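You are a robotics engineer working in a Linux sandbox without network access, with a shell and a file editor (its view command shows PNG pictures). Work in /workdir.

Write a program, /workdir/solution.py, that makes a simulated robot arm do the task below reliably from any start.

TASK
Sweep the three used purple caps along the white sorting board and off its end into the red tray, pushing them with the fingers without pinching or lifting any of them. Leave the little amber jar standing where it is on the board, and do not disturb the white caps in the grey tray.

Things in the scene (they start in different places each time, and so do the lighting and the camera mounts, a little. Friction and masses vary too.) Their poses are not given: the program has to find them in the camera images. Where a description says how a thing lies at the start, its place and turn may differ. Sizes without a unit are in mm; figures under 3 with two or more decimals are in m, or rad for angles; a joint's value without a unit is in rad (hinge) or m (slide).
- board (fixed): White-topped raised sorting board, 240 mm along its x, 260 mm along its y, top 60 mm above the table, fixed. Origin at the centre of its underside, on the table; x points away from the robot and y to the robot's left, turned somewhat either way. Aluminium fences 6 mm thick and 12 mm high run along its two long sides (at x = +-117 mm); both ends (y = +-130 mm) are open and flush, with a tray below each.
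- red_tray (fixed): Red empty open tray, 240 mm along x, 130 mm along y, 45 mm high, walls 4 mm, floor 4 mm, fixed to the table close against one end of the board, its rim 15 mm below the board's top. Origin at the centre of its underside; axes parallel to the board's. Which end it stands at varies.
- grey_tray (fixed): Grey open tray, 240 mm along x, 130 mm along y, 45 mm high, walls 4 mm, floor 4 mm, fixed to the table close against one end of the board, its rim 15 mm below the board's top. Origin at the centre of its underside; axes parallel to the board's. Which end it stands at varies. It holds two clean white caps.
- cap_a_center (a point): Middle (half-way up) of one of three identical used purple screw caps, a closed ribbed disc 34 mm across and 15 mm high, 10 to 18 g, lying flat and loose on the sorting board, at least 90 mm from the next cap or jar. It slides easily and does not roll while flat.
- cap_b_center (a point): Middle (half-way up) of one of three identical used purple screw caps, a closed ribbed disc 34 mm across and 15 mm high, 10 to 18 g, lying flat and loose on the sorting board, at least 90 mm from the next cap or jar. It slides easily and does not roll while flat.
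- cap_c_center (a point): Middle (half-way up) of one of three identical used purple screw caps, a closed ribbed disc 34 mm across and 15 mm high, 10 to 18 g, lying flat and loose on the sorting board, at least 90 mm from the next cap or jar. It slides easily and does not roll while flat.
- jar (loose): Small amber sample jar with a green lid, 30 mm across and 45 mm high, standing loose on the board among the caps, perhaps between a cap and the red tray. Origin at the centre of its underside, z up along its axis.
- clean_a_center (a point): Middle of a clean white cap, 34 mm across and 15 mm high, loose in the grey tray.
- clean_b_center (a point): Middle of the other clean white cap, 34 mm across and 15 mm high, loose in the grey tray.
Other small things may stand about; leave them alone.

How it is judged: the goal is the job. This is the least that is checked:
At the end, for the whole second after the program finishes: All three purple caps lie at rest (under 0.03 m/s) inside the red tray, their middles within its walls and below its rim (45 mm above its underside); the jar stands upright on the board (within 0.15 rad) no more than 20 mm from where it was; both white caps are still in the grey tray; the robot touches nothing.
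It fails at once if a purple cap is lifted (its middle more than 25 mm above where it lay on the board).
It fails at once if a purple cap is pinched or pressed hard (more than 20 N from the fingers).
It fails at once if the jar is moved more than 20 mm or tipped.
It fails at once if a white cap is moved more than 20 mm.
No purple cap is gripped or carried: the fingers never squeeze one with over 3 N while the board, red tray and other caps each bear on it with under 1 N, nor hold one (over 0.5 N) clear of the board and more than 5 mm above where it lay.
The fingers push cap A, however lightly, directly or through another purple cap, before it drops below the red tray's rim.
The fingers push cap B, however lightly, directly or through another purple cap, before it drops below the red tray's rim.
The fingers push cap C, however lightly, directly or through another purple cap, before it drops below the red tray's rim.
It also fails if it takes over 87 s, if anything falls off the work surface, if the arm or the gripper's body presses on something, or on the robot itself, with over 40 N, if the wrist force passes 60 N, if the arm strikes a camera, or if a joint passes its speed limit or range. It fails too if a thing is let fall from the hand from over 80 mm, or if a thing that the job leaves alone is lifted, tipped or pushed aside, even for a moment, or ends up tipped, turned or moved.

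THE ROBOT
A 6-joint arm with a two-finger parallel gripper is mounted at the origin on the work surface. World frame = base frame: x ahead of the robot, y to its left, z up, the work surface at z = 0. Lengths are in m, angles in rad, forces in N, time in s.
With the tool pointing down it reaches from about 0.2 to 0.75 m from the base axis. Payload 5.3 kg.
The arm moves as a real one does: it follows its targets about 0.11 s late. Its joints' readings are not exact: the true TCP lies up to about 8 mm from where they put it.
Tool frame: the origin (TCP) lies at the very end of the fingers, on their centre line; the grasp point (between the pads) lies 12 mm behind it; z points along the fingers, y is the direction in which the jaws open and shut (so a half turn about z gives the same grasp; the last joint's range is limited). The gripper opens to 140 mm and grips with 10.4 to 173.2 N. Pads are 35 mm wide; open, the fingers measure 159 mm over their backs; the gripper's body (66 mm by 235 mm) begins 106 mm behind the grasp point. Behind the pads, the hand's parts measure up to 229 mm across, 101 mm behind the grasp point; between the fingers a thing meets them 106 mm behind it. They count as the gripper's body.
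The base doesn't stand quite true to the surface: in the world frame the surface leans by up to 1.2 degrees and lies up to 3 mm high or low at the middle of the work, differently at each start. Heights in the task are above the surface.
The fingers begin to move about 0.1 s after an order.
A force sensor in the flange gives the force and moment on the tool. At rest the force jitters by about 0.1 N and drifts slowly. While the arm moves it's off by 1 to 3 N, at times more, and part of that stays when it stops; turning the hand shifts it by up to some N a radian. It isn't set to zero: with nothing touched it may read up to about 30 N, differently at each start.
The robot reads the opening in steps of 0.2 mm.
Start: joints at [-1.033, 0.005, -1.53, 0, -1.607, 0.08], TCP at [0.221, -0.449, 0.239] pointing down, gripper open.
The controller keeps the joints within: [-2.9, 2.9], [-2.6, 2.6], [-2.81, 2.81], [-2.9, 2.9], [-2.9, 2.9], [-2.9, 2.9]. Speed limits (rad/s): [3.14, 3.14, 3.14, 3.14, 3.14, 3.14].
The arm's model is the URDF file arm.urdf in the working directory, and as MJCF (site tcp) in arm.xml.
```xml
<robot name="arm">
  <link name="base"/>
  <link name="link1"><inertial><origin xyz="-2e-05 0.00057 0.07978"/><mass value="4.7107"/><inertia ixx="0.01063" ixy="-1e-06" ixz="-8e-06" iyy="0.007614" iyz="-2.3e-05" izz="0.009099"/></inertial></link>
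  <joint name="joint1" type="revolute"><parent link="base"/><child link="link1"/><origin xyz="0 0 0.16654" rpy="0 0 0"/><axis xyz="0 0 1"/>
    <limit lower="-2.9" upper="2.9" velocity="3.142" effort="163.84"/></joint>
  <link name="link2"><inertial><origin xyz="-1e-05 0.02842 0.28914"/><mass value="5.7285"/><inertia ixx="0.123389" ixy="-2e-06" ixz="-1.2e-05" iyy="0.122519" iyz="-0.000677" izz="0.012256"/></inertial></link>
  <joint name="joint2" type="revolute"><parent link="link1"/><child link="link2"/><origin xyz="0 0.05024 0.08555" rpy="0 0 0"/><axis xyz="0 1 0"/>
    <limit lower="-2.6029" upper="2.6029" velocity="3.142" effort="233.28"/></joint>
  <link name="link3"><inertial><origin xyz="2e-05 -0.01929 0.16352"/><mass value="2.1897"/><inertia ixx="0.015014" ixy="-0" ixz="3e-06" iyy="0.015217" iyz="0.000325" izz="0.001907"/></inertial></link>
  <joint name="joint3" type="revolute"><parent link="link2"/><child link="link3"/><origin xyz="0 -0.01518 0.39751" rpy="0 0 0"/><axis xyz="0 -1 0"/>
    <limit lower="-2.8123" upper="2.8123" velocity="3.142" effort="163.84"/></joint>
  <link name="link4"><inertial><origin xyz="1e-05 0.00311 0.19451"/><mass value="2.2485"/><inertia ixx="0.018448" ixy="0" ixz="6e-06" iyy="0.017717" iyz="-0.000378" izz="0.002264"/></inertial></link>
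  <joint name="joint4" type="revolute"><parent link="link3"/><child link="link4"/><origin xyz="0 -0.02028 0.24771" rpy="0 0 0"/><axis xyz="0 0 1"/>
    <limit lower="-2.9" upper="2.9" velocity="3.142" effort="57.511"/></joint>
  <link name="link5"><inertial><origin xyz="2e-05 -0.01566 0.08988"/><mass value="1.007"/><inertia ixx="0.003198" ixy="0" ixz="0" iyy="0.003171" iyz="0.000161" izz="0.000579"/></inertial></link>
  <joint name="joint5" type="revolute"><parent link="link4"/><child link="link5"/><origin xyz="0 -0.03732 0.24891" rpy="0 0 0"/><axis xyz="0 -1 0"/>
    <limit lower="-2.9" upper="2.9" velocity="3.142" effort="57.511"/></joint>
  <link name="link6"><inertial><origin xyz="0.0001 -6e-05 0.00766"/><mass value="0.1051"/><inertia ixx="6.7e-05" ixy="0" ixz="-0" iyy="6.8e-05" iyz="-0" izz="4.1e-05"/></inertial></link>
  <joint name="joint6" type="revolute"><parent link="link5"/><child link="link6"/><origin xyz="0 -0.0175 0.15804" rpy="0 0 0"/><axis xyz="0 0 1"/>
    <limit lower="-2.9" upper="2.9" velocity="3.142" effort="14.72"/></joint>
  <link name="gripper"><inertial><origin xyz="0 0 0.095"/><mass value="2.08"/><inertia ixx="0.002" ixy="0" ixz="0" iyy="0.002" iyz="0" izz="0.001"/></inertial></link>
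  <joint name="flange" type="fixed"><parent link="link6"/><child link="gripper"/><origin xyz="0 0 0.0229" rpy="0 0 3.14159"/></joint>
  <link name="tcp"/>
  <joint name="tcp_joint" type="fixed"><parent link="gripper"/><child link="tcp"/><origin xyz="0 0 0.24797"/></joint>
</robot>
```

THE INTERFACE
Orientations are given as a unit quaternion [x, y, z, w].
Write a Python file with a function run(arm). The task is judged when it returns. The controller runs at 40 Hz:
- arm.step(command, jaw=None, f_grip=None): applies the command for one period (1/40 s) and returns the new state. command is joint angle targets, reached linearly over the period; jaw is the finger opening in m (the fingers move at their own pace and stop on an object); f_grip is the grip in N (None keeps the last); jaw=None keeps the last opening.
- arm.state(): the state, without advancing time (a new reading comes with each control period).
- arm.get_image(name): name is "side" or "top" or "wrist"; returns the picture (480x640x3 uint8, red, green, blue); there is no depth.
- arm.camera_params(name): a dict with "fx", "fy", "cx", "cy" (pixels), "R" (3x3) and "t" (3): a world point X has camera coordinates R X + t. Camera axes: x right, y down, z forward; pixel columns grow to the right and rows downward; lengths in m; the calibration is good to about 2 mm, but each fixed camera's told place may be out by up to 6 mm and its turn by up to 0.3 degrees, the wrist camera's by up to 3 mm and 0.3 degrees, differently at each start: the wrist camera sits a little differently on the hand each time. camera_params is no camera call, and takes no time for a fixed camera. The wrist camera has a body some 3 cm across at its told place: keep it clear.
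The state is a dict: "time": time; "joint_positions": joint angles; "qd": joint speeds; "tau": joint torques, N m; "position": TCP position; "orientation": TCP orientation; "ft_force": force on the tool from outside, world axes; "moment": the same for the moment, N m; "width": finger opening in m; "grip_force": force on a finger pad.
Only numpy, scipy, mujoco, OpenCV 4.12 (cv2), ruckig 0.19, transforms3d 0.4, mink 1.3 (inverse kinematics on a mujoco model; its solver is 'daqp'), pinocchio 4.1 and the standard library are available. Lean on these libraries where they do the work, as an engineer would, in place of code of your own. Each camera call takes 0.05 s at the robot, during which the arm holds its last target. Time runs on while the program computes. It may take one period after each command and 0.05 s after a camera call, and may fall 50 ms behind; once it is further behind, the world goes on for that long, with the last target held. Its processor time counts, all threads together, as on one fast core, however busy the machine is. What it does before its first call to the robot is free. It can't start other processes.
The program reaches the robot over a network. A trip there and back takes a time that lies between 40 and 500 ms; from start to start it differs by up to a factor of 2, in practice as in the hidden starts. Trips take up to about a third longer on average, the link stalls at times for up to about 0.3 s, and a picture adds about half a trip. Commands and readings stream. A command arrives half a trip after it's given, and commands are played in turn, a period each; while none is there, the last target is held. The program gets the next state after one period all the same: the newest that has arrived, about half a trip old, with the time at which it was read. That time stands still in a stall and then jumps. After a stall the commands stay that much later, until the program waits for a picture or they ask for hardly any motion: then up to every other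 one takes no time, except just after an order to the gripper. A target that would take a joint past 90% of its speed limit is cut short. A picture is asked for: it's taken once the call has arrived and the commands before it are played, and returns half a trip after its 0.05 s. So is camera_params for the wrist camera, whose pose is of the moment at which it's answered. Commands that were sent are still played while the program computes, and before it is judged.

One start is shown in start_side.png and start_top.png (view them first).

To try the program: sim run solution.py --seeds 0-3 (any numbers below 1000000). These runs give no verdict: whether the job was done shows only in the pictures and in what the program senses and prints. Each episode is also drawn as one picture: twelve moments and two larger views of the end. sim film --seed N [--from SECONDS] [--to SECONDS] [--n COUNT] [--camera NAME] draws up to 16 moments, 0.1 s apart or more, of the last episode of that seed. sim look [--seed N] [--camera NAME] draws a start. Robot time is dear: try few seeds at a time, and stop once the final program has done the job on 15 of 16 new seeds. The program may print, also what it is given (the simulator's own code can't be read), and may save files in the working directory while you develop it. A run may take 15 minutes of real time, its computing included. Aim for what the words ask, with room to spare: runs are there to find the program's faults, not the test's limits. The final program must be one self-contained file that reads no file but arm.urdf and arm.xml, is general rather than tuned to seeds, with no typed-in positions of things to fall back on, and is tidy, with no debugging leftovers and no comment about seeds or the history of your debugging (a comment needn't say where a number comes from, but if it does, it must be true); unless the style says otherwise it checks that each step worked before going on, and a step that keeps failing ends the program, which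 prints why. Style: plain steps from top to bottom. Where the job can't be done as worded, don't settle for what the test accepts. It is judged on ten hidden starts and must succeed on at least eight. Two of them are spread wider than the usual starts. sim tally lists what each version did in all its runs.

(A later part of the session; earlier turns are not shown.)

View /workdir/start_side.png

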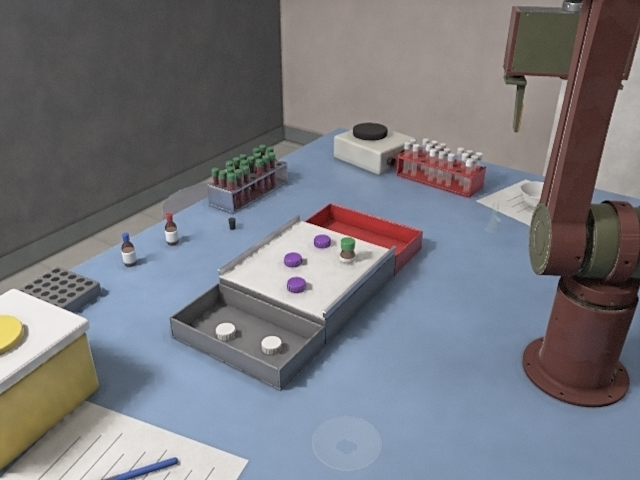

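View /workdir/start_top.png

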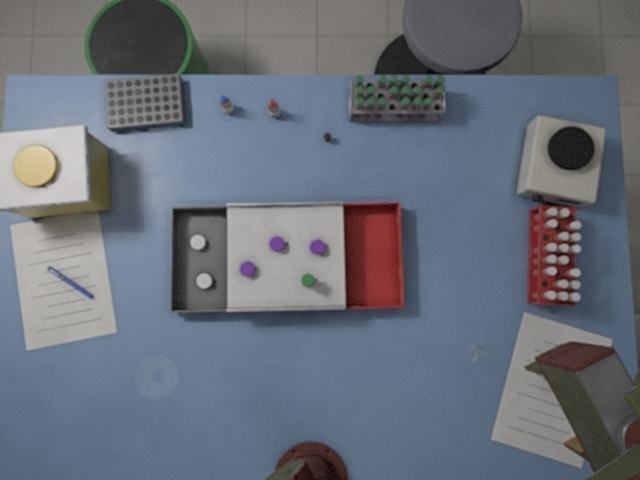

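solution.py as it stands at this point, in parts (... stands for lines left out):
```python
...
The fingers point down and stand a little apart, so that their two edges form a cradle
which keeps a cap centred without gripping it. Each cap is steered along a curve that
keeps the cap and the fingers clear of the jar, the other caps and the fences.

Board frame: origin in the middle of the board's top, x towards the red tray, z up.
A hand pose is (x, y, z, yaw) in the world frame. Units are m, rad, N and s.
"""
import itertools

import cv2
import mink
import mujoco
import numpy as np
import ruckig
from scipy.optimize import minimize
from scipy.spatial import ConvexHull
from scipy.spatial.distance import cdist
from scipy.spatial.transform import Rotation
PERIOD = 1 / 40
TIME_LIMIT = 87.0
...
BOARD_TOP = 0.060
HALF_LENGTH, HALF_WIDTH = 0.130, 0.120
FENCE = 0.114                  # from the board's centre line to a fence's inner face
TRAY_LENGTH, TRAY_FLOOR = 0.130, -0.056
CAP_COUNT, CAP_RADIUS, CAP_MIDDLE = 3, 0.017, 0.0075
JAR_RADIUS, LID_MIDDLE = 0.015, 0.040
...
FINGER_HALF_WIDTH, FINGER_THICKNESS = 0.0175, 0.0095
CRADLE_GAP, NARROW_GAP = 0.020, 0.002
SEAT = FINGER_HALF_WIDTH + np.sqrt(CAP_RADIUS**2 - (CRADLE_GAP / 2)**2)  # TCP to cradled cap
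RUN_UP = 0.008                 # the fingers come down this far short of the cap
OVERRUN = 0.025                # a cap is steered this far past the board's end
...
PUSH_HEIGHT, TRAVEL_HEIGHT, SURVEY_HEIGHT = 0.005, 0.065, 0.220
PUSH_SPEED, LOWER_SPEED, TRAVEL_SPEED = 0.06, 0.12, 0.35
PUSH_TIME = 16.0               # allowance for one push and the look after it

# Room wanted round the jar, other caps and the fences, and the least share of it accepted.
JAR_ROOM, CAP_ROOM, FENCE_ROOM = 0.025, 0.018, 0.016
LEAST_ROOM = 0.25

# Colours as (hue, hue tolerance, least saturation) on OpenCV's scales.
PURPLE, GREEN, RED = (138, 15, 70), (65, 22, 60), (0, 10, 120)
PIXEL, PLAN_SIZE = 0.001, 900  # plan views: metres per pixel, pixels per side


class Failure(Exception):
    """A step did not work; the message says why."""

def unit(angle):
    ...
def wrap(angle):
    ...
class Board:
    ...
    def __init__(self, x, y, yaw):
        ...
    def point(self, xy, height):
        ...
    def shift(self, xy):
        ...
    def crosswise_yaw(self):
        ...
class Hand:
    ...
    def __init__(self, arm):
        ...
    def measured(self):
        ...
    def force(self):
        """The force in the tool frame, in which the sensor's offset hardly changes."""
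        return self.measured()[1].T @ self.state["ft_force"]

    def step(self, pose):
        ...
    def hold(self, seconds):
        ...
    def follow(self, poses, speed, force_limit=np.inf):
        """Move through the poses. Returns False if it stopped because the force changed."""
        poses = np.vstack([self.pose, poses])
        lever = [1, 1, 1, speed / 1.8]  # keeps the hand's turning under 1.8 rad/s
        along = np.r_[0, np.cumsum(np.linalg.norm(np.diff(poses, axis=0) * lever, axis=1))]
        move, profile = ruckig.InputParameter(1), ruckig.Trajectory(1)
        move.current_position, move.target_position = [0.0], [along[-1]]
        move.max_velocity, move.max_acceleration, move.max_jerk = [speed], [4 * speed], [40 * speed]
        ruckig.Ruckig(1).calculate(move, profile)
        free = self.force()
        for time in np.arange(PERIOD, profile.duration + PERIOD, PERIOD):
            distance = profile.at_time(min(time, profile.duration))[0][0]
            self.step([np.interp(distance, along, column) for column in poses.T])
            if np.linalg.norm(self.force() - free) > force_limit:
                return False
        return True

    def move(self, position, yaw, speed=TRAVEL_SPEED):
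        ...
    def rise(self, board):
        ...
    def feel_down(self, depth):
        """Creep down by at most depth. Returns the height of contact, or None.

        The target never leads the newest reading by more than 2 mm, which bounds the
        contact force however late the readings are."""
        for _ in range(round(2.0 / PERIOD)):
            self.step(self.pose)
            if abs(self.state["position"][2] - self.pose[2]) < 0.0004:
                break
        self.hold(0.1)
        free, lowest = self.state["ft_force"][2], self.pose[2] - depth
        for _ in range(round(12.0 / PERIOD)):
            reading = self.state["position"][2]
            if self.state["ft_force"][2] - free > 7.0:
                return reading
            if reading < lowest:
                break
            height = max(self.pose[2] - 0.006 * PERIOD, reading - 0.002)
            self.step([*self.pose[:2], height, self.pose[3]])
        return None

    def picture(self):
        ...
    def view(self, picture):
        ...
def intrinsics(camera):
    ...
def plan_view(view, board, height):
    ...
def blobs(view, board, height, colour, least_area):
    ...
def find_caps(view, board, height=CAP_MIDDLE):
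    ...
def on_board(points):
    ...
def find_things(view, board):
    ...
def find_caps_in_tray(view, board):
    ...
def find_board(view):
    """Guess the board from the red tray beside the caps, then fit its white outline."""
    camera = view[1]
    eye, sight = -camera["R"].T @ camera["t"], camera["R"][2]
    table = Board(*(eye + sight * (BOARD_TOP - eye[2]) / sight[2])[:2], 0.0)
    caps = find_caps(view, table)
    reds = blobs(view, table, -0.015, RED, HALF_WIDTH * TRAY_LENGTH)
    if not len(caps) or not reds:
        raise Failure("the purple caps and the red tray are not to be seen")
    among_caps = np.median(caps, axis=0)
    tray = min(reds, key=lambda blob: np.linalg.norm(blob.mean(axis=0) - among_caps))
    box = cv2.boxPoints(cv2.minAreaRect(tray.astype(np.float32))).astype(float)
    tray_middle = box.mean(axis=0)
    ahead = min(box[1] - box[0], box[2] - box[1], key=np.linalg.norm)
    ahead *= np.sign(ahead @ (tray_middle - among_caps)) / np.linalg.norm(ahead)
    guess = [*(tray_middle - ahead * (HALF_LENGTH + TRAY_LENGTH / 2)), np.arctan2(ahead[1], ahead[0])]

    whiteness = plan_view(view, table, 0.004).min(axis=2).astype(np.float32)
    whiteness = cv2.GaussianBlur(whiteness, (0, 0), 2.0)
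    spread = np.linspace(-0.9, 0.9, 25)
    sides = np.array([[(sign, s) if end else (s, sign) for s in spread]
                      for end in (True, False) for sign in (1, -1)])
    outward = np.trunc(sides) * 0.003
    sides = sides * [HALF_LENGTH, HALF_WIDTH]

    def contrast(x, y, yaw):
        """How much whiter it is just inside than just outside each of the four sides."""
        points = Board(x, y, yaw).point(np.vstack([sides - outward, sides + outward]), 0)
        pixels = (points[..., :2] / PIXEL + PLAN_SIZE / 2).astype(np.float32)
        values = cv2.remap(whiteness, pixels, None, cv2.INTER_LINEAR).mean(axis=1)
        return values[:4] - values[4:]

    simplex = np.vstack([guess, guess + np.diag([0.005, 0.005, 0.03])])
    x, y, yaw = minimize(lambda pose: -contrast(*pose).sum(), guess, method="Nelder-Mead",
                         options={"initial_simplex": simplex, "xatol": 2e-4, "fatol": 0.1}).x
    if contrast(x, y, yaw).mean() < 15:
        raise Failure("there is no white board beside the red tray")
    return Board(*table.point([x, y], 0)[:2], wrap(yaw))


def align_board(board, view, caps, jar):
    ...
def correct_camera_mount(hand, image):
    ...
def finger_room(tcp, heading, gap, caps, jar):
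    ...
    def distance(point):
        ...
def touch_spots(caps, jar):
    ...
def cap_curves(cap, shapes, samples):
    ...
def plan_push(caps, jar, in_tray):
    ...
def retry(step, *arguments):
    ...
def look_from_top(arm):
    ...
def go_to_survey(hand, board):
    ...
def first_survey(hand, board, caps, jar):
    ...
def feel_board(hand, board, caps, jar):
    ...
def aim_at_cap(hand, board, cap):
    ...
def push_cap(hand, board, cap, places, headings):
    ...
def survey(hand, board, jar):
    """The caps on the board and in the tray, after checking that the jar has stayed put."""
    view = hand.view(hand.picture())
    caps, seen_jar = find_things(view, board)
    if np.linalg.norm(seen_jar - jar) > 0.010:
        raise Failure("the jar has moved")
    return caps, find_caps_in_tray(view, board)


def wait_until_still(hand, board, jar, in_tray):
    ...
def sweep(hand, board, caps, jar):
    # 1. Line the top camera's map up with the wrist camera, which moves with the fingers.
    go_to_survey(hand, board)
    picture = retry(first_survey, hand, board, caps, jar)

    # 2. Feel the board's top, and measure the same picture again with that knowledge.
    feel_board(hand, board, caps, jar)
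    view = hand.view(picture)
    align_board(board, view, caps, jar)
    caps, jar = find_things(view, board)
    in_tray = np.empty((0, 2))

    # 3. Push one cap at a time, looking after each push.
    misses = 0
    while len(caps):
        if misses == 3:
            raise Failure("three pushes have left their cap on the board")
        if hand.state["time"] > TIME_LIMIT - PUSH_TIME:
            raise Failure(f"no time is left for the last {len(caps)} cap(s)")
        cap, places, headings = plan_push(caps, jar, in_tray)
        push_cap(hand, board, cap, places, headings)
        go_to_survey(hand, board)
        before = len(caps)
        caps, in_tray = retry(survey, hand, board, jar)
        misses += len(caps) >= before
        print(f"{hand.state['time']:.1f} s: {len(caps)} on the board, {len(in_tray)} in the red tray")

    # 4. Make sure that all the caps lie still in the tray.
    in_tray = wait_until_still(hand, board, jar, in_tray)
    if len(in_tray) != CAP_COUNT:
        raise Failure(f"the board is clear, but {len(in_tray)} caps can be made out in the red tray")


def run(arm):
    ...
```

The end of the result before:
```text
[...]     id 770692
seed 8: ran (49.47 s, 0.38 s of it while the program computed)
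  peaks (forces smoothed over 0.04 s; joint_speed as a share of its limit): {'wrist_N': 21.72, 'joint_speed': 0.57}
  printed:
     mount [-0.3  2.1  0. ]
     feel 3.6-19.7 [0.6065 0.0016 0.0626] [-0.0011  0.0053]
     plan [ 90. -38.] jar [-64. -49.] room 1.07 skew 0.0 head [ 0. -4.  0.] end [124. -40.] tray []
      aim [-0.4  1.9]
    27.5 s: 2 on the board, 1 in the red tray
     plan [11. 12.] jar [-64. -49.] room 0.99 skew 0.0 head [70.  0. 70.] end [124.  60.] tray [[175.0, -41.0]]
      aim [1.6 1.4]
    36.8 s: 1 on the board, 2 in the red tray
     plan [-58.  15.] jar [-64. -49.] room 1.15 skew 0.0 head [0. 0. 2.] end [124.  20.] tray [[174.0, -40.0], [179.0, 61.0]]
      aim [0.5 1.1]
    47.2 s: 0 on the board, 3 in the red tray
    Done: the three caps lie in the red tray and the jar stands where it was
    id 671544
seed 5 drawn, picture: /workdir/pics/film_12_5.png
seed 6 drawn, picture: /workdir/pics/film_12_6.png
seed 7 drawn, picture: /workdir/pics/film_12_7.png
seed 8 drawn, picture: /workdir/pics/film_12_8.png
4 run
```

```bash
cd /workdir; sim film --seed 5 --from 31.3 --to 36.3 --n 16 --camera wrist; python3 - <<'E'
import pickle,numpy as np
from scipy.spatial.transform import Rotation as Rot
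for D in pickle.load(open('data/g.pkl','rb')):
    s=D['s'];R=Rot.from_quat(s['orientation']).as_matrix();print(s['joint_positions'][5].round(2),(R.T@s['ft_force']).round(1))
E
```

View /workdir/pics/part_1_0.png

```text
picture: /workdir/pics/part_2_5.png
0.08 [-3.  -4.8  7.9]
0.09 [-6.6 -0.9  8.3]
0.09 [-5.6 -2.2  7.8]
1.66 [-2.9 -6.9  8.4]
-1.48 [-11.8  -4.3   7.2]
```

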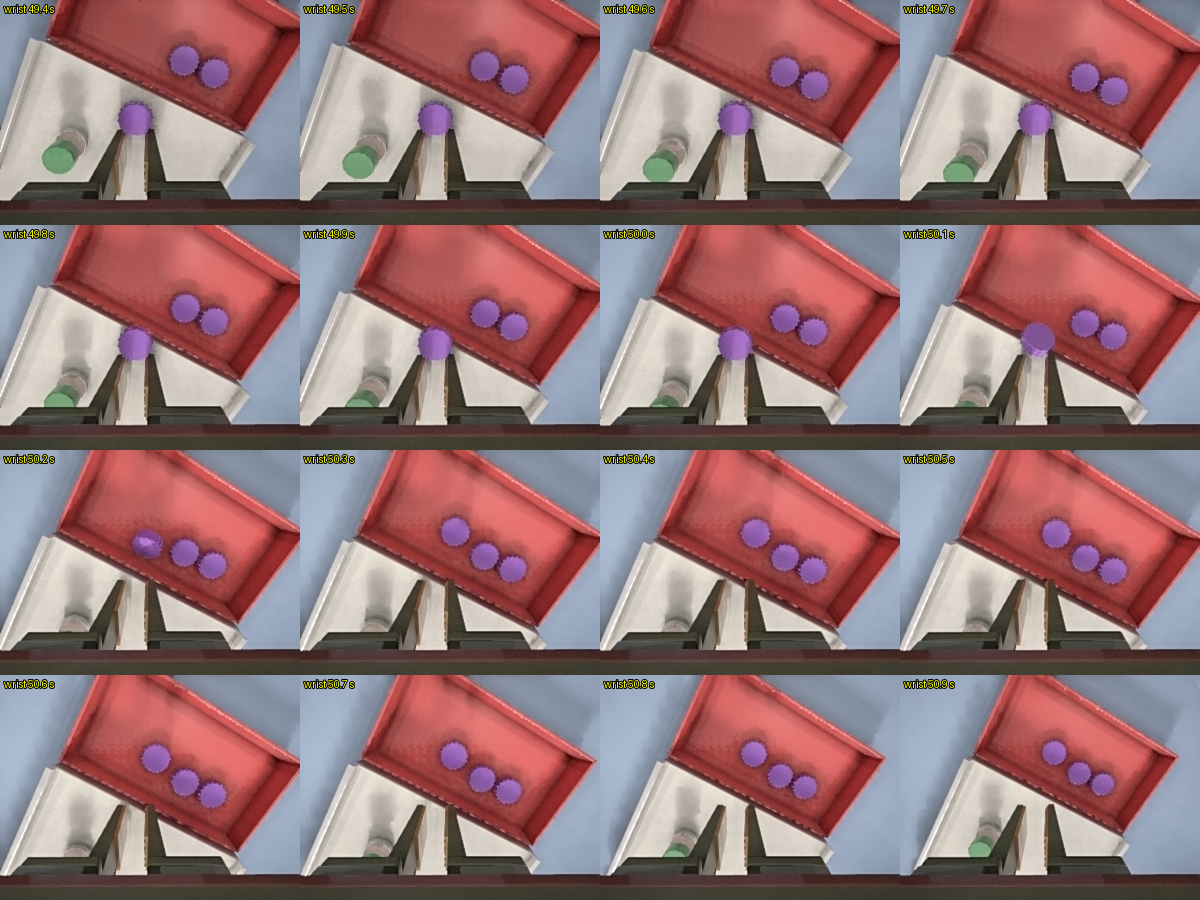

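View /workdir/pics/part_2_5.png

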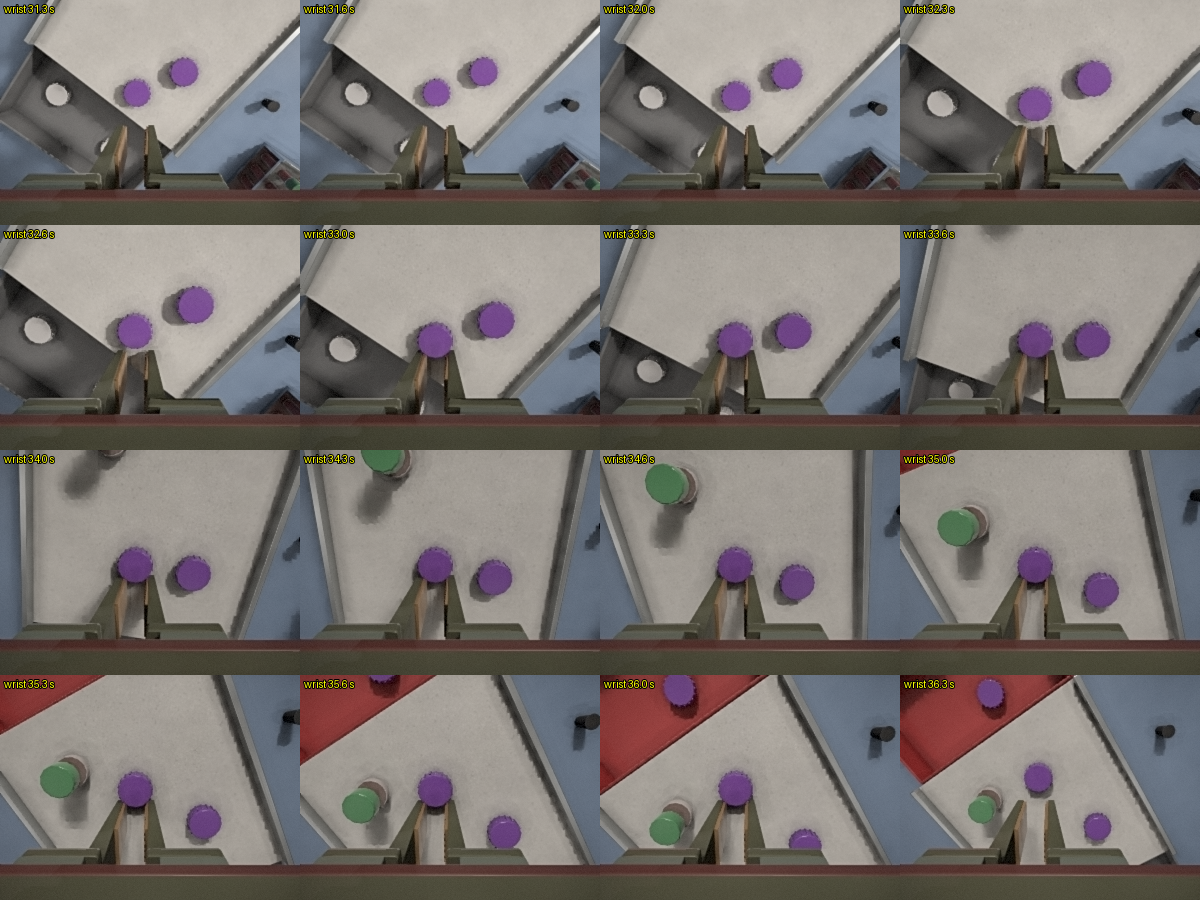

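```bash
cd /workdir; python3 - <<'E'
s=open('solution.py').read()
def rep(a,b):
    global s
    assert s.count(a)==1,a
    s=s.replace(a,b)
rep("import itertools\n","import collections\nimport itertools\n")
rep("in which the sensor's offset hardly changes.","which the sensor's offset turns with.")
rep("because the force changed.","because the force jumped.")
rep("        free = self.force()\n","        forces = collections.deque(maxlen=10)  # a short memory ignores the sensor's drift\n")
rep("            if np.linalg.norm(self.force() - free) > force_limit:","            forces.append(self.force())\n            if np.linalg.norm(forces[-1] - forces[0]) > force_limit:")
rep("round(12.0 / PERIOD)","round(15.0 / PERIOD)")
rep('''    if np.linalg.norm(seen_jar - jar) > 0.010:
        raise Failure("the jar has moved")
    return caps, find_caps_in_tray(view, board)
''','''    in_tray, jar_shift = find_caps_in_tray(view, board), np.linalg.norm(seen_jar - jar)
    print(f"{hand.state['time']:.1f} s: {len(caps)} on the board, {len(in_tray)} in the red tray, "
          f"jar {1000 * jar_shift:.1f} mm from its place")
    if jar_shift > 0.010:
        raise Failure("the jar has moved")
    return caps, in_tray
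''')
rep('''        print(f"{hand.state['time']:.1f} s: {len(caps)} on the board, {len(in_tray)} in the red tray")\n''','')
open('solution.py','w').write(s)
E
rm pics/look_*; for s in $(seq 20 43); do sim look --seed $s --camera top >/dev/null; done
python3 - <<'E'
import pickle,cv2,numpy as np,glob
import solution as S
cam=pickle.load(open('data/g.pkl','rb'))[0]['top'][1];T=[]
for f in sorted(glob.glob('pics/look_*'),key=lambda f:int(f[10:-4])):
    v=(cv2.imread(f)[...,::-1].copy(),cam); b=S.find_board(v); c,j=S.find_things(v,b); print(b.origin[:2].round(2),round(b.yaw,2),(c*1e3).round().tolist(),(j*1e3).round())
    p=S.plan_view(v,b,0.004); cv2.rectangle(p,(320,330),(580,570),(0,255,0),1)
    for q in [*c,j]: cv2.circle(p,tuple(int(round(x)) for x in q*1e3+450),17,(255,255,0),1)
    T.append(p[310:590,290:730])
cv2.imwrite('m.png',np.vstack([np.hstack(T[i:i+4]) for i in range(0,24,4)])[...,::-1])
E
```

View /workdir/m.png

```text
[ 0.58 -0.1 ] 1.58 [[64.0, -15.0], [-16.0, 41.0], [-90.0, 58.0]] [-62. -53.]
[ 0.59 -0.02] 1.37 [[-31.0, -19.0], [72.0, -17.0], [-77.0, 30.0]] [66. 61.]
[ 0.58 -0.06] 1.65 [[-45.0, -3.0], [95.0, 9.0], [36.0, 64.0]] [ 49. -48.]
[0.51 0.03] -1.79 [[-86.0, -31.0], [59.0, 18.0], [-95.0, 37.0]] [ 59. -51.]
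[ 0.63 -0.1 ] -1.6 [[-75.0, -36.0], [14.0, -19.0], [-25.0, 36.0]] [55. 57.]
[ 0.56 -0.13] -1.62 [[77.0, -21.0], [-34.0, -9.0], [-46.0, 58.0]] [58. 54.]
[0.59 0.05] 1.65 [[14.0, -23.0], [93.0, -15.0], [-81.0, 50.0]] [50. 56.]
[0.58 0.05] -1.69 [[-62.0, -9.0], [41.0, 14.0], [-94.0, 62.0]] [ 54. -60.]
[ 0.52 -0.05] -1.82 [[-40.0, -66.0], [33.0, -14.0], [98.0, 53.0]] [-52.  49.]
[ 0.49 -0.03] -1.67 [[34.0, -50.0], [-62.0, -33.0], [3.0, 15.0]] [57. 63.]
[ 0.52 -0.03] 1.64 [[-78.0, -58.0], [-77.0, 20.0], [64.0, 39.0]] [ 50. -56.]
[0.56 0.01] -1.61 [[-29.0, -32.0], [33.0, -7.0], [-4.0, 47.0]] [60. 61.]
[0.67 0.01] 1.5 [[-52.0, 4.0], [92.0, 41.0], [-9.0, 62.0]] [-72.  64.]
[ 0.56 -0.09] -1.72 [[-77.0, -34.0], [-16.0, 3.0], [74.0, 33.0]] [ 60. -69.]
[ 0.57 -0.04] 1.62 [[5.0, -61.0], [73.0, -53.0], [-77.0, -37.0]] [-63.  62.]
Traceback (most recent call last):
  File "<stdin>", line 5, in <module>
  File "/workdir/solution.py", line 288, in find_board
    raise Failure("there is no white board beside the red tray")
solution.Failure: there is no white board beside the red tray
```

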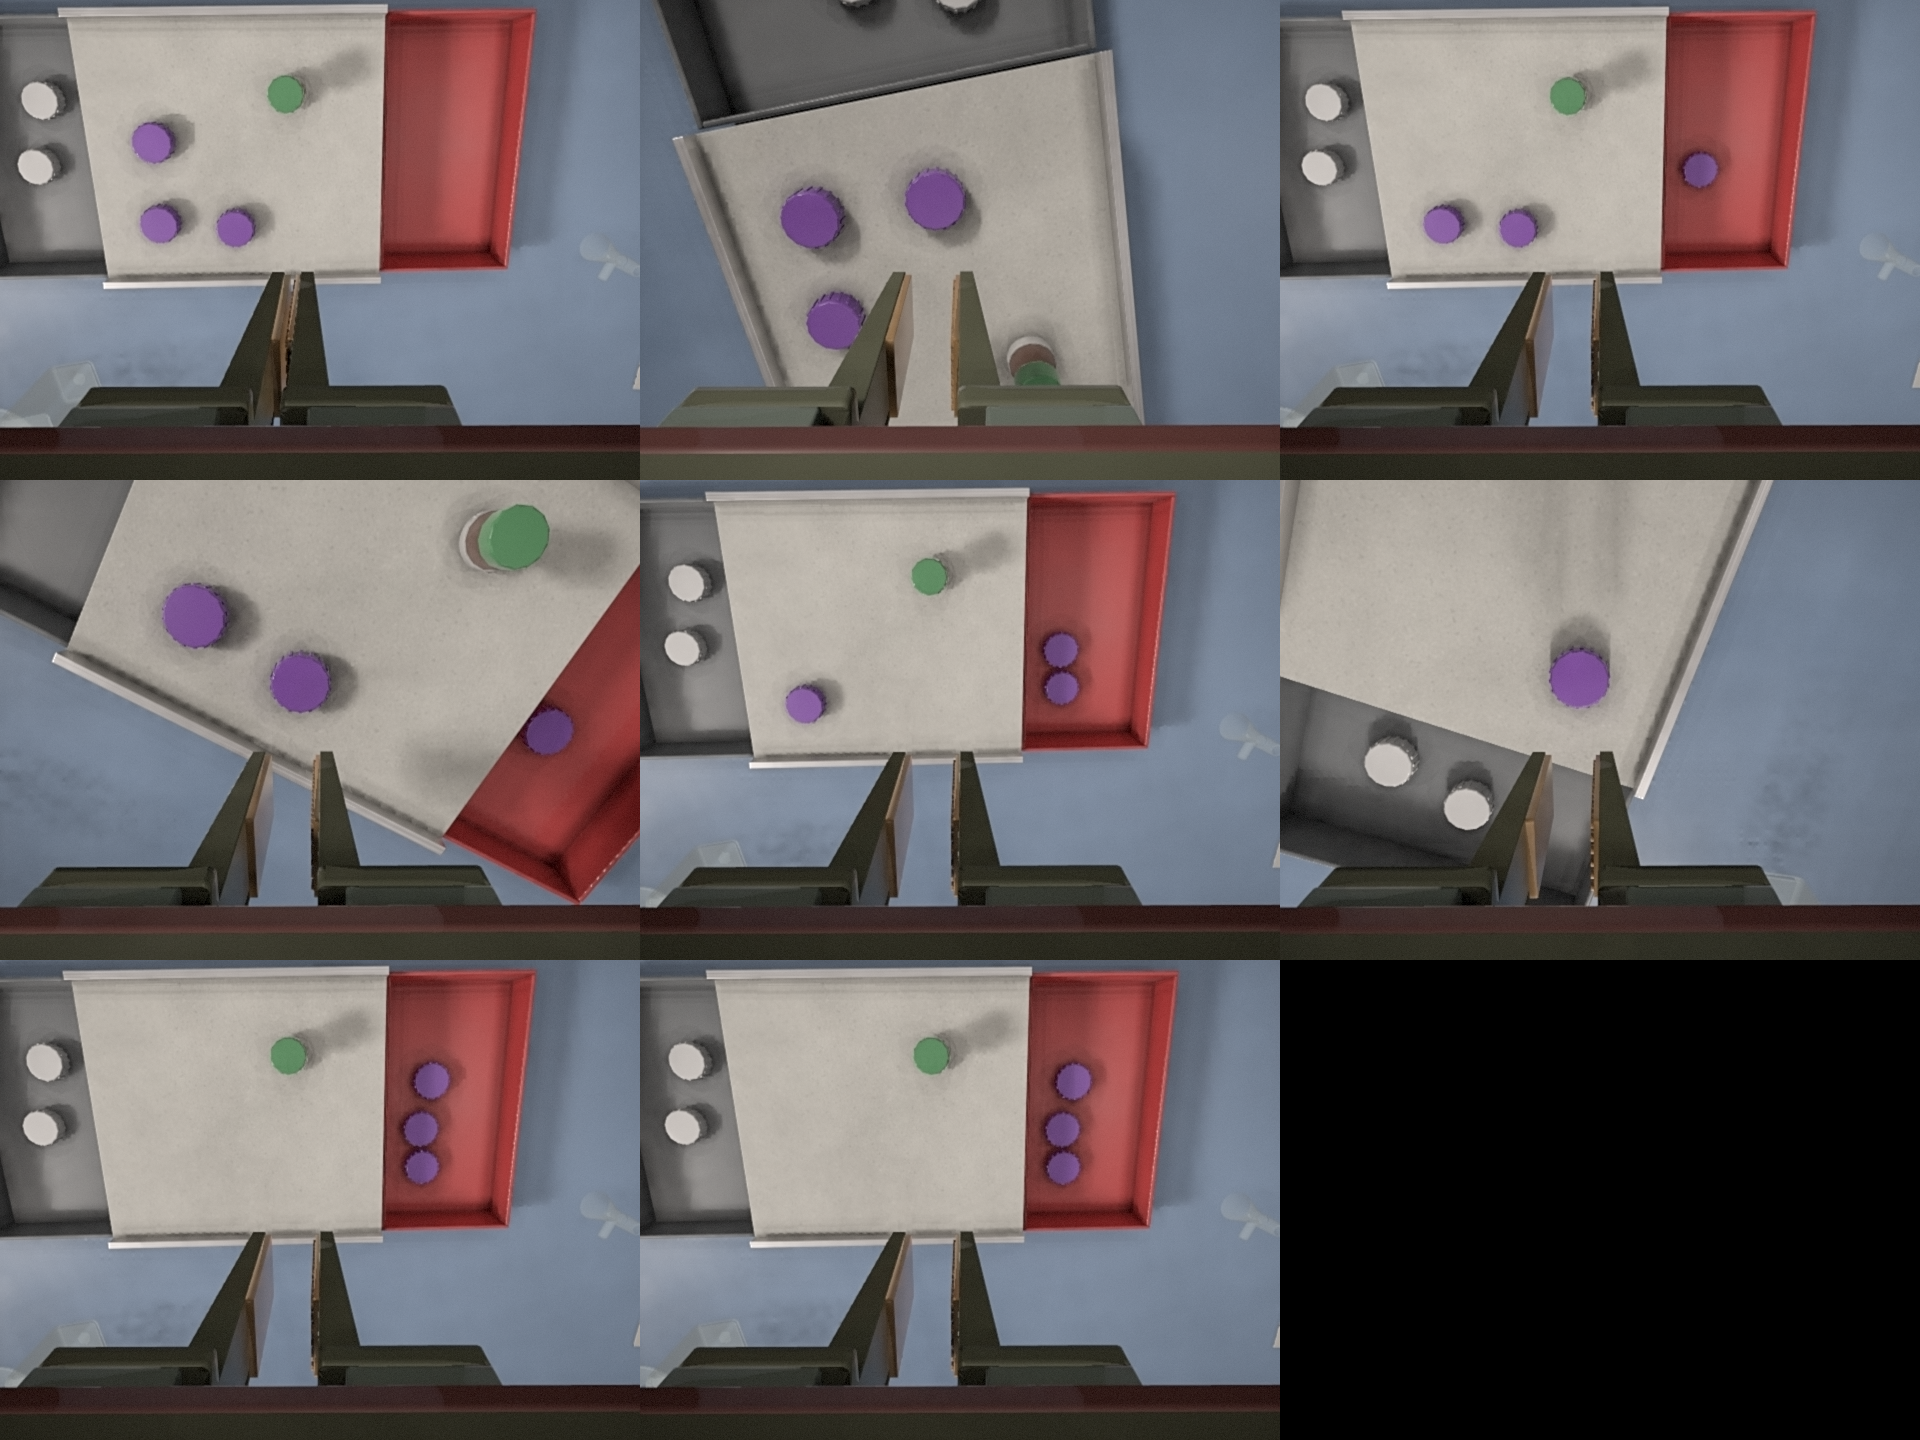

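```bash
cd /workdir; cat > off2.py <<'E'
import pickle,cv2,numpy as np,glob
import solution as S
cam=pickle.load(open('data/g.pkl','rb'))[0]['top'][1];T=[];bad=[]
for f in sorted(glob.glob('pics/look_*'),key=lambda f:int(f[10:-4])):
    v=(cv2.imread(f)[...,::-1].copy(),cam)
    try: b=S.find_board(v); c,j=S.find_things(v,b); assert len(c)==3
    except Exception as e:
        print(f,repr(e)); h=cv2.cvtColor(cv2.blur(v[0],(3,3)),cv2.COLOR_RGB2HSV); m=((h[...,0]<=10)|(h[...,0]>=170))&(h[...,1]>=120)
        bad.append(np.hstack([v[0],np.dstack([m*255]*3).astype(np.uint8),np.dstack([h[...,1]]*3)])); continue
    p=S.plan_view(v,b,0.004); cv2.rectangle(p,(320,330),(580,570),(0,255,0),1)
    for q in [*c,j]: cv2.circle(p,tuple(int(round(x)) for x in q*1e3+450),17,(255,255,0),1)
    T.append(p[310:590,290:730])
while len(T)%5: T.append(T[0]*0)
cv2.imwrite('m.png',np.vstack([np.hstack(T[i:i+5]) for i in range(0,len(T),5)])[...,::-1])
if bad: cv2.imwrite('bad.png',np.vstack(bad)[...,::-1])
E
python3 off2.py
```

View /workdir/bad.png

```text
pics/look_26.png Failure('there is no white board beside the red tray')
```

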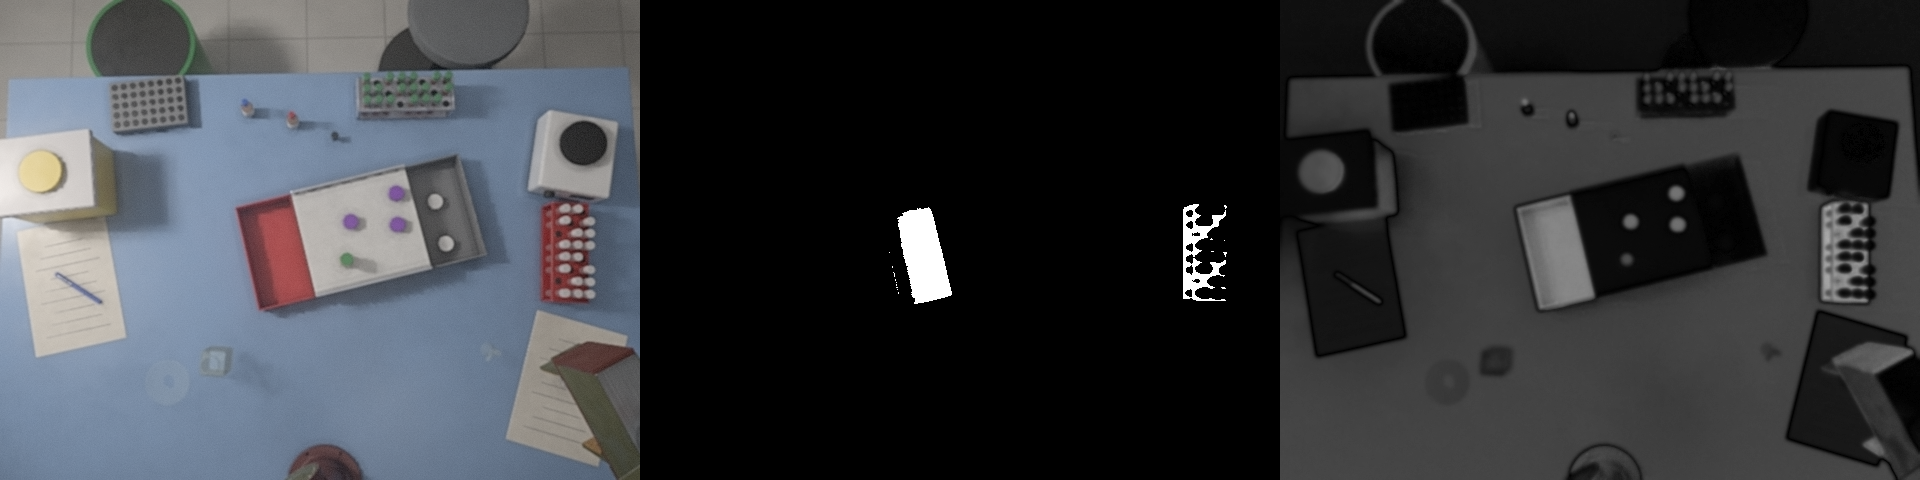

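```bash
cd /workdir; python3 - <<'E'
s=open('solution.py').read()
def rep(a,b):
    global s
    assert s.count(a)==1,a
    s=s.replace(a,b)
rep("(138, 15, 70), (65, 22, 60), (0, 10, 120)","(138, 15, 55), (65, 22, 42), (0, 8, 70)")
rep('''    tray_middle = box.mean(axis=0)
    ahead = min(box[1] - box[0], box[2] - box[1], key=np.linalg.norm)
    ahead *= np.sign(ahead @ (tray_middle - among_caps)) / np.linalg.norm(ahead)
    guess = [*(tray_middle - ahead * (HALF_LENGTH + TRAY_LENGTH / 2)), np.arctan2(ahead[1], ahead[0])]
''','''    ahead = min(box[1] - box[0], box[2] - box[1], key=np.linalg.norm)
    ahead *= np.sign(ahead @ (box.mean(axis=0) - among_caps))
    yaw = np.arctan2(ahead[1], ahead[0])
    guess = np.r_[box.mean(axis=0) - ahead / 2 - HALF_LENGTH * unit(yaw), yaw]
''')
rep('''    simplex = np.vstack([guess, guess + np.diag([0.005, 0.005, 0.03])])
''','''    strides = np.array([0.005, 0.005, 0.03])
    nearby = guess + strides * list(itertools.product(range(-3, 4), range(-3, 4), range(-2, 3)))
    guess = max(nearby, key=lambda pose: contrast(*pose).sum())
    simplex = np.vstack([guess, guess + np.diag(strides / 2)])
''')
open('solution.py','w').write(s)
E
for s in $(seq 44 59); do sim look --seed $s --camera top >/dev/null; done; python3 off2.py
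python3 - <<'E'
import pickle,cv2,numpy as np,glob
import solution as S
np.set_printoptions(suppress=True,linewidth=150)
cam=pickle.load(open('data/g.pkl','rb'))[0]['top'][1];R=[]
for f in glob.glob('pics/look_*'):
    im=cv2.imread(f)[...,::-1].copy()
    v=(im,cam); b=S.find_board(v); c,j=S.find_things(v,b)
    H=lambda h,q:cv2.cvtColor(cv2.blur(S.plan_view(v,b,h),(7,7)),cv2.COLOR_RGB2HSV)[int(q[1]*1e3+450),int(q[0]*1e3+450)].astype(int)
    A=[len(x)/908 for x in S.blobs(v,b,.0075,S.PURPLE,1e-4)]
    t=H(0,(.23,0)); t[0]=(t[0]+90)%180-90
    R.append([*H(.0075,c[0]),*H(.04,j),*t,*H(0,(.12,-.095)),min(A),max(A),len(A),*b.origin[:2]])
    for a in (.2,):
        w=((im*(1-a)+a*150).astype(np.uint8),cam); b2=S.find_board(w); c2,j2=S.find_things(w,b2); assert len(c2)==3 and np.linalg.norm(b2.origin-b.origin)<.002
print(np.percentile(R,[0,5,50,95,100],axis=0).round(2))
E
```

View /workdir/m.png

```text
Traceback (most recent call last):
  File "<stdin>", line 13, in <module>
AssertionError
```

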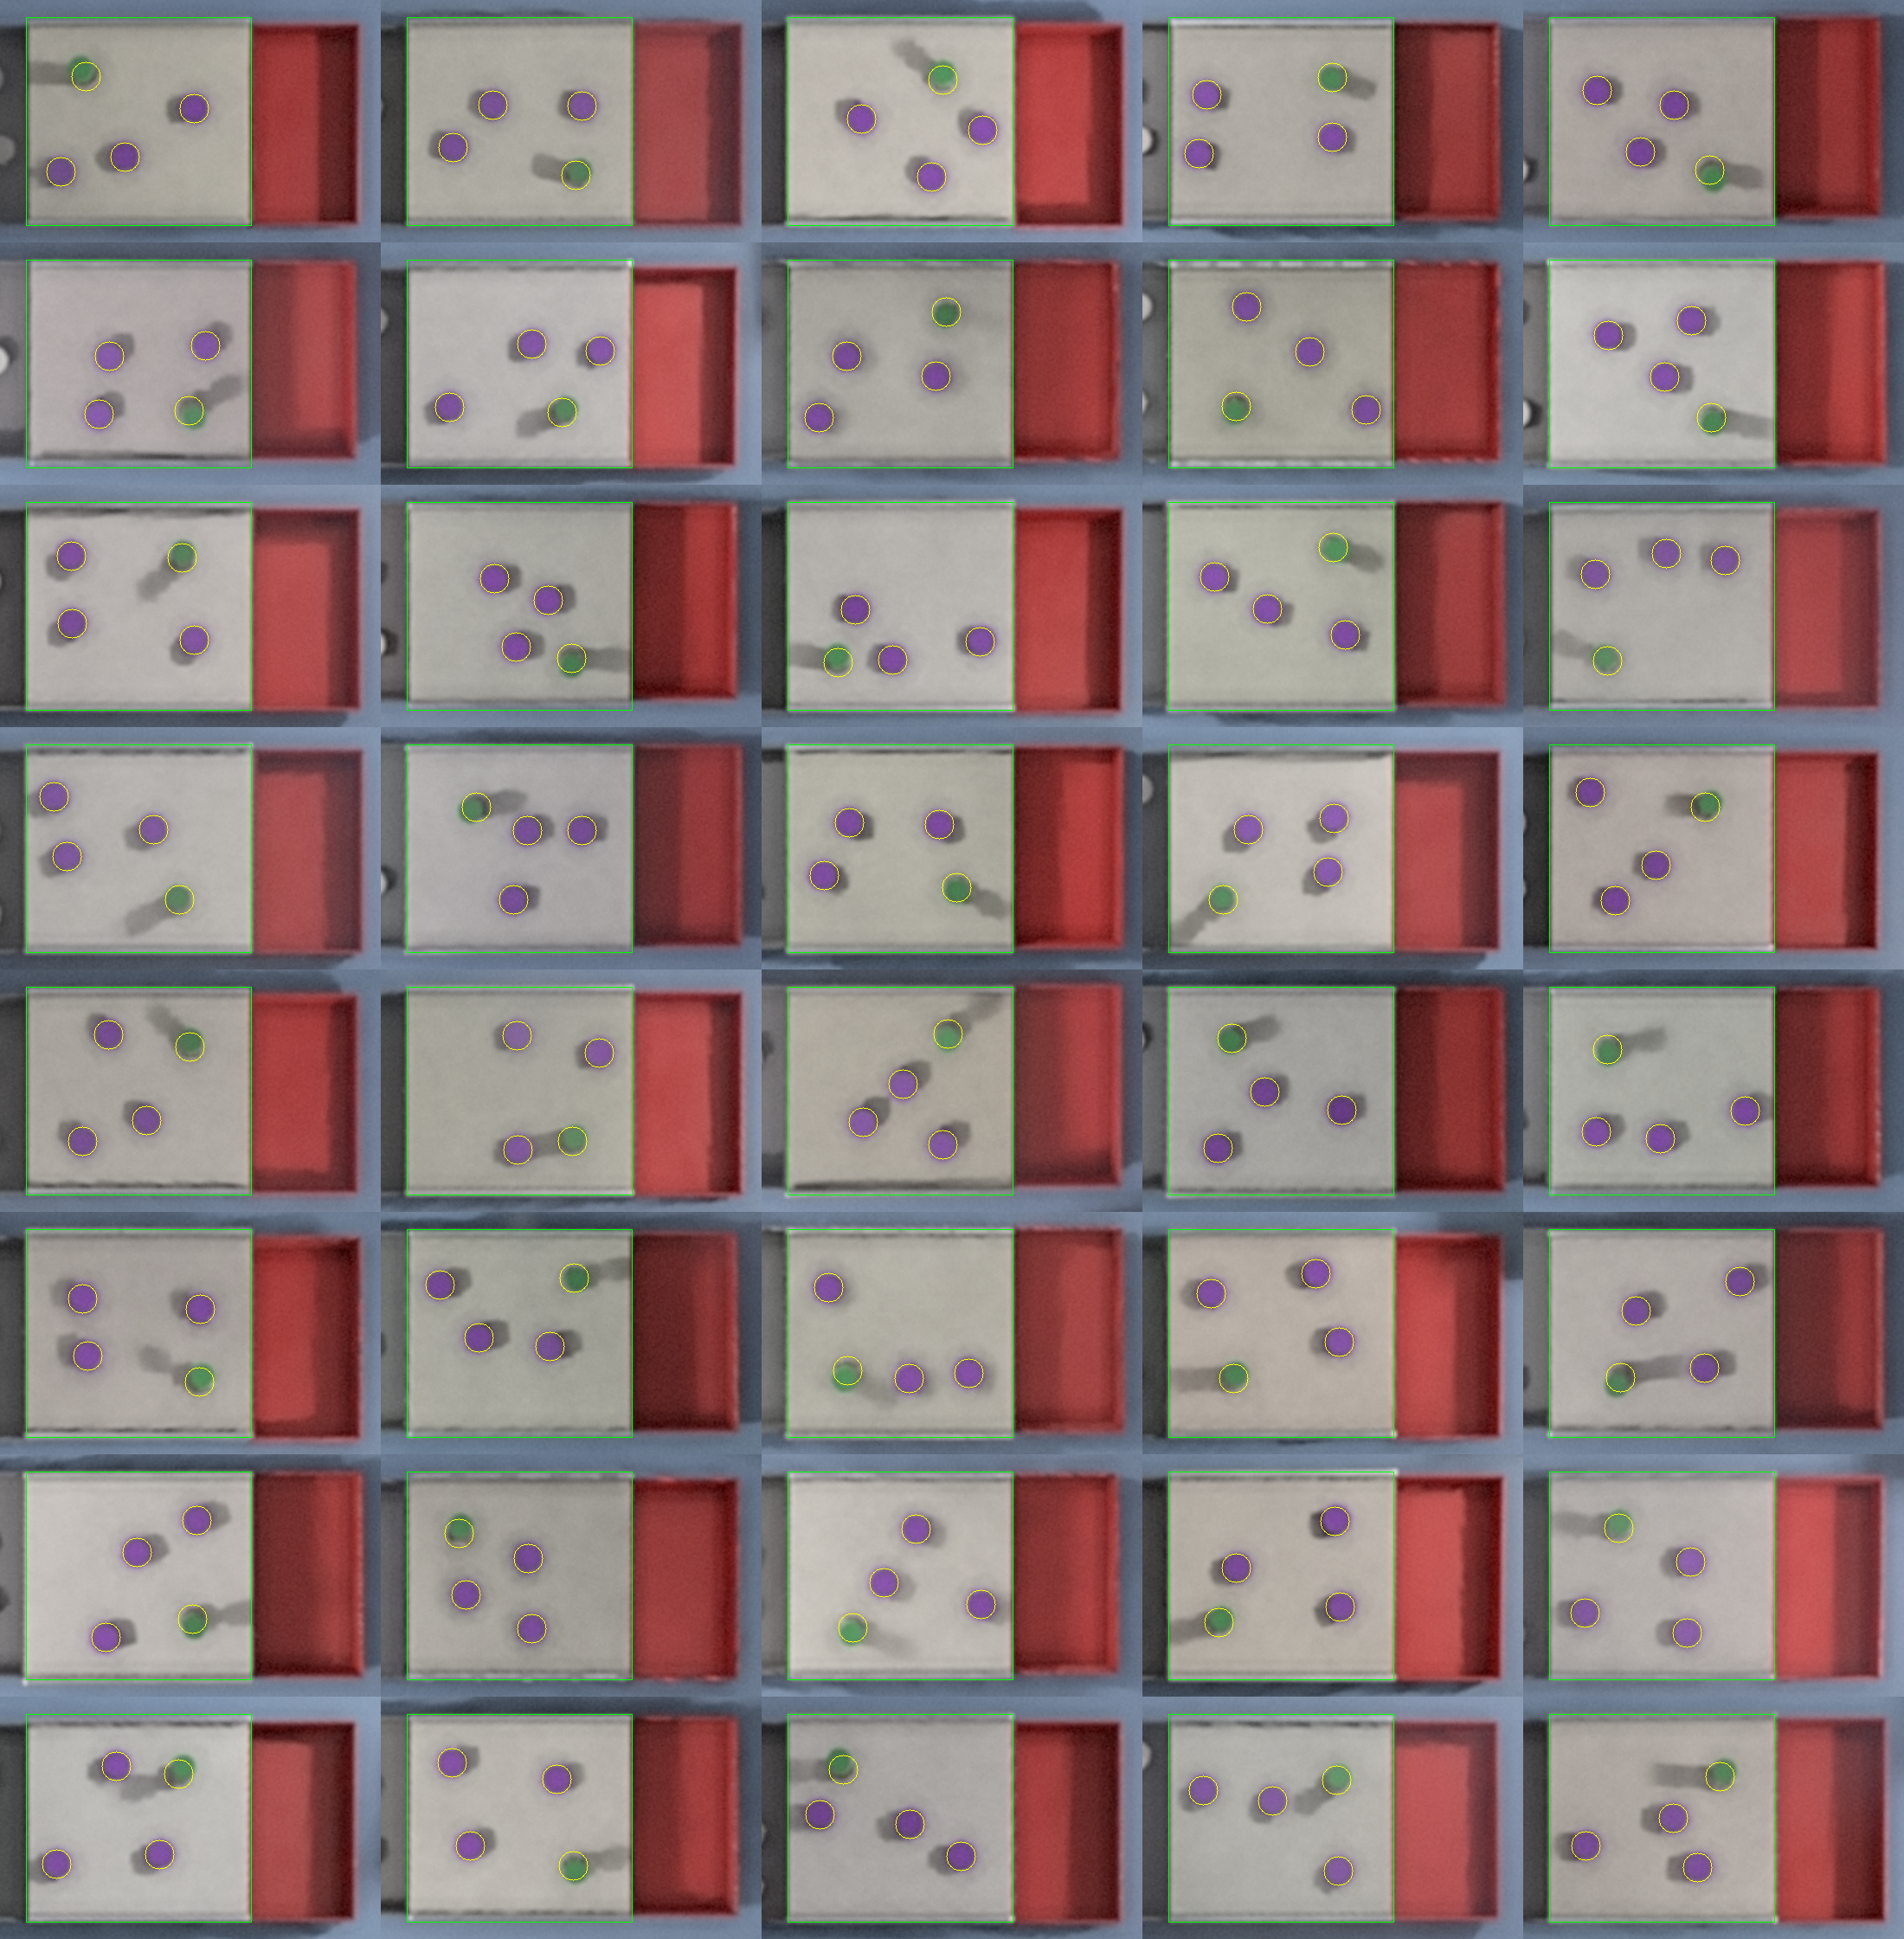

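```bash
cd /workdir; cat > off3.py <<'E'
import pickle,cv2,numpy as np,glob
import solution as S
np.set_printoptions(suppress=True,linewidth=150)
cam=pickle.load(open('data/g.pkl','rb'))[0]['top'][1];R=[]
for f in sorted(glob.glob('pics/look_*')):
    im=cv2.imread(f)[...,::-1].copy()
    v=(im,cam); b=S.find_board(v); c,j=S.find_things(v,b)
    H=lambda h,q:cv2.cvtColor(cv2.blur(S.plan_view(v,b,h),(7,7)),cv2.COLOR_RGB2HSV)[int(q[1]*1e3+450),int(q[0]*1e3+450)].astype(int)
    A=[len(x)/908 for x in S.blobs(v,b,.0075,S.PURPLE,1e-4)]
    t=H(0,(.23,0)); t[0]=(t[0]+90)%180-90
    R.append([*H(.0075,c[0]),*H(.04,j),*t,*H(0,(.12,-.095)),min(A),max(A),len(A),*b.origin[:2]])
    w=((im*.8+30).astype(np.uint8),cam)
    try:
        b2=S.find_board(w); c2,j2=S.find_things(w,b2)
        if len(c2)!=3 or np.linalg.norm(b2.origin-b.origin)>.001: print(f,len(c2),(b2.origin-b.origin)*1e3,b2.yaw-b.yaw)
    except S.Failure as e: print(f,e)
print(np.percentile(R,[0,5,50,95,100],axis=0).round(2))
E
python3 off3.py
```

```text
pics/look_26.png 3 [-11.42275291  -2.8240882    0.        ] 0.0007328142177875918
[[137.    89.   140.    62.    74.   114.    -3.   112.    82.     0.     6.   155.     0.8    0.91   3.     0.47  -0.13]
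 [137.   110.9  143.95  63.    81.7  117.9   -2.05 120.9   91.8    8.     8.95 156.95   0.89   0.96   3.     0.49  -0.1 ]
 [138.   129.5  158.5   64.   101.5  131.     0.   157.   124.5   17.    16.   174.     0.98   1.02   3.     0.56  -0.01]
 [138.   136.05 173.    66.   112.   149.05   1.   172.05 166.3   30.    24.1  194.25   1.06   1.1    3.     0.64   0.08]
 [138.   137.   178.    66.   113.   152.     1.   174.   173.   173.    26.   203.     1.1    1.15   3.     0.67   0.15]]
```

```bash
cd /workdir; python3 - <<'E'
import pickle,cv2,numpy as np,glob,time
src=open('solution.py').read().replace("    if contrast(x, y, yaw).mean()","    LOG.append((contrast(x,y,yaw),(np.r_[x,y,yaw]-nearby[len(nearby)//2])/strides))\n    if contrast(x, y, yaw).mean()")
G={'LOG':[]}; exec(src,G); np.set_printoptions(suppress=True,precision=1)
cam=pickle.load(open('data/g.pkl','rb'))[0]['top'][1]
for f in sorted(glob.glob('pics/look_*')): t=time.time();G['find_board']((cv2.imread(f)[...,::-1].copy(),cam)); t=time.time()-t
L=G['LOG']; print(t,np.min([l[0] for l in L],0),np.abs([l[1] for l in L]).max(0))
im=cv2.imread('pics/look_26.png')[...,::-1].copy()
for i in (im,(im*.8+30).astype(np.uint8)): G['find_board']((i,cam)); print(L[-1])
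E
```

```text
0.13697504997253418 [44.1 14.7 -3.5  5.3] [1.  1.  0.4]
(array([73.5, 67.8, 49.7,  7.7], dtype=float32), array([ 0.7, -0.3,  0. ]))
(array([57.4, 53.9, -2.4, 34.8], dtype=float32), array([-1.5, -1.1,  0.1]))
```

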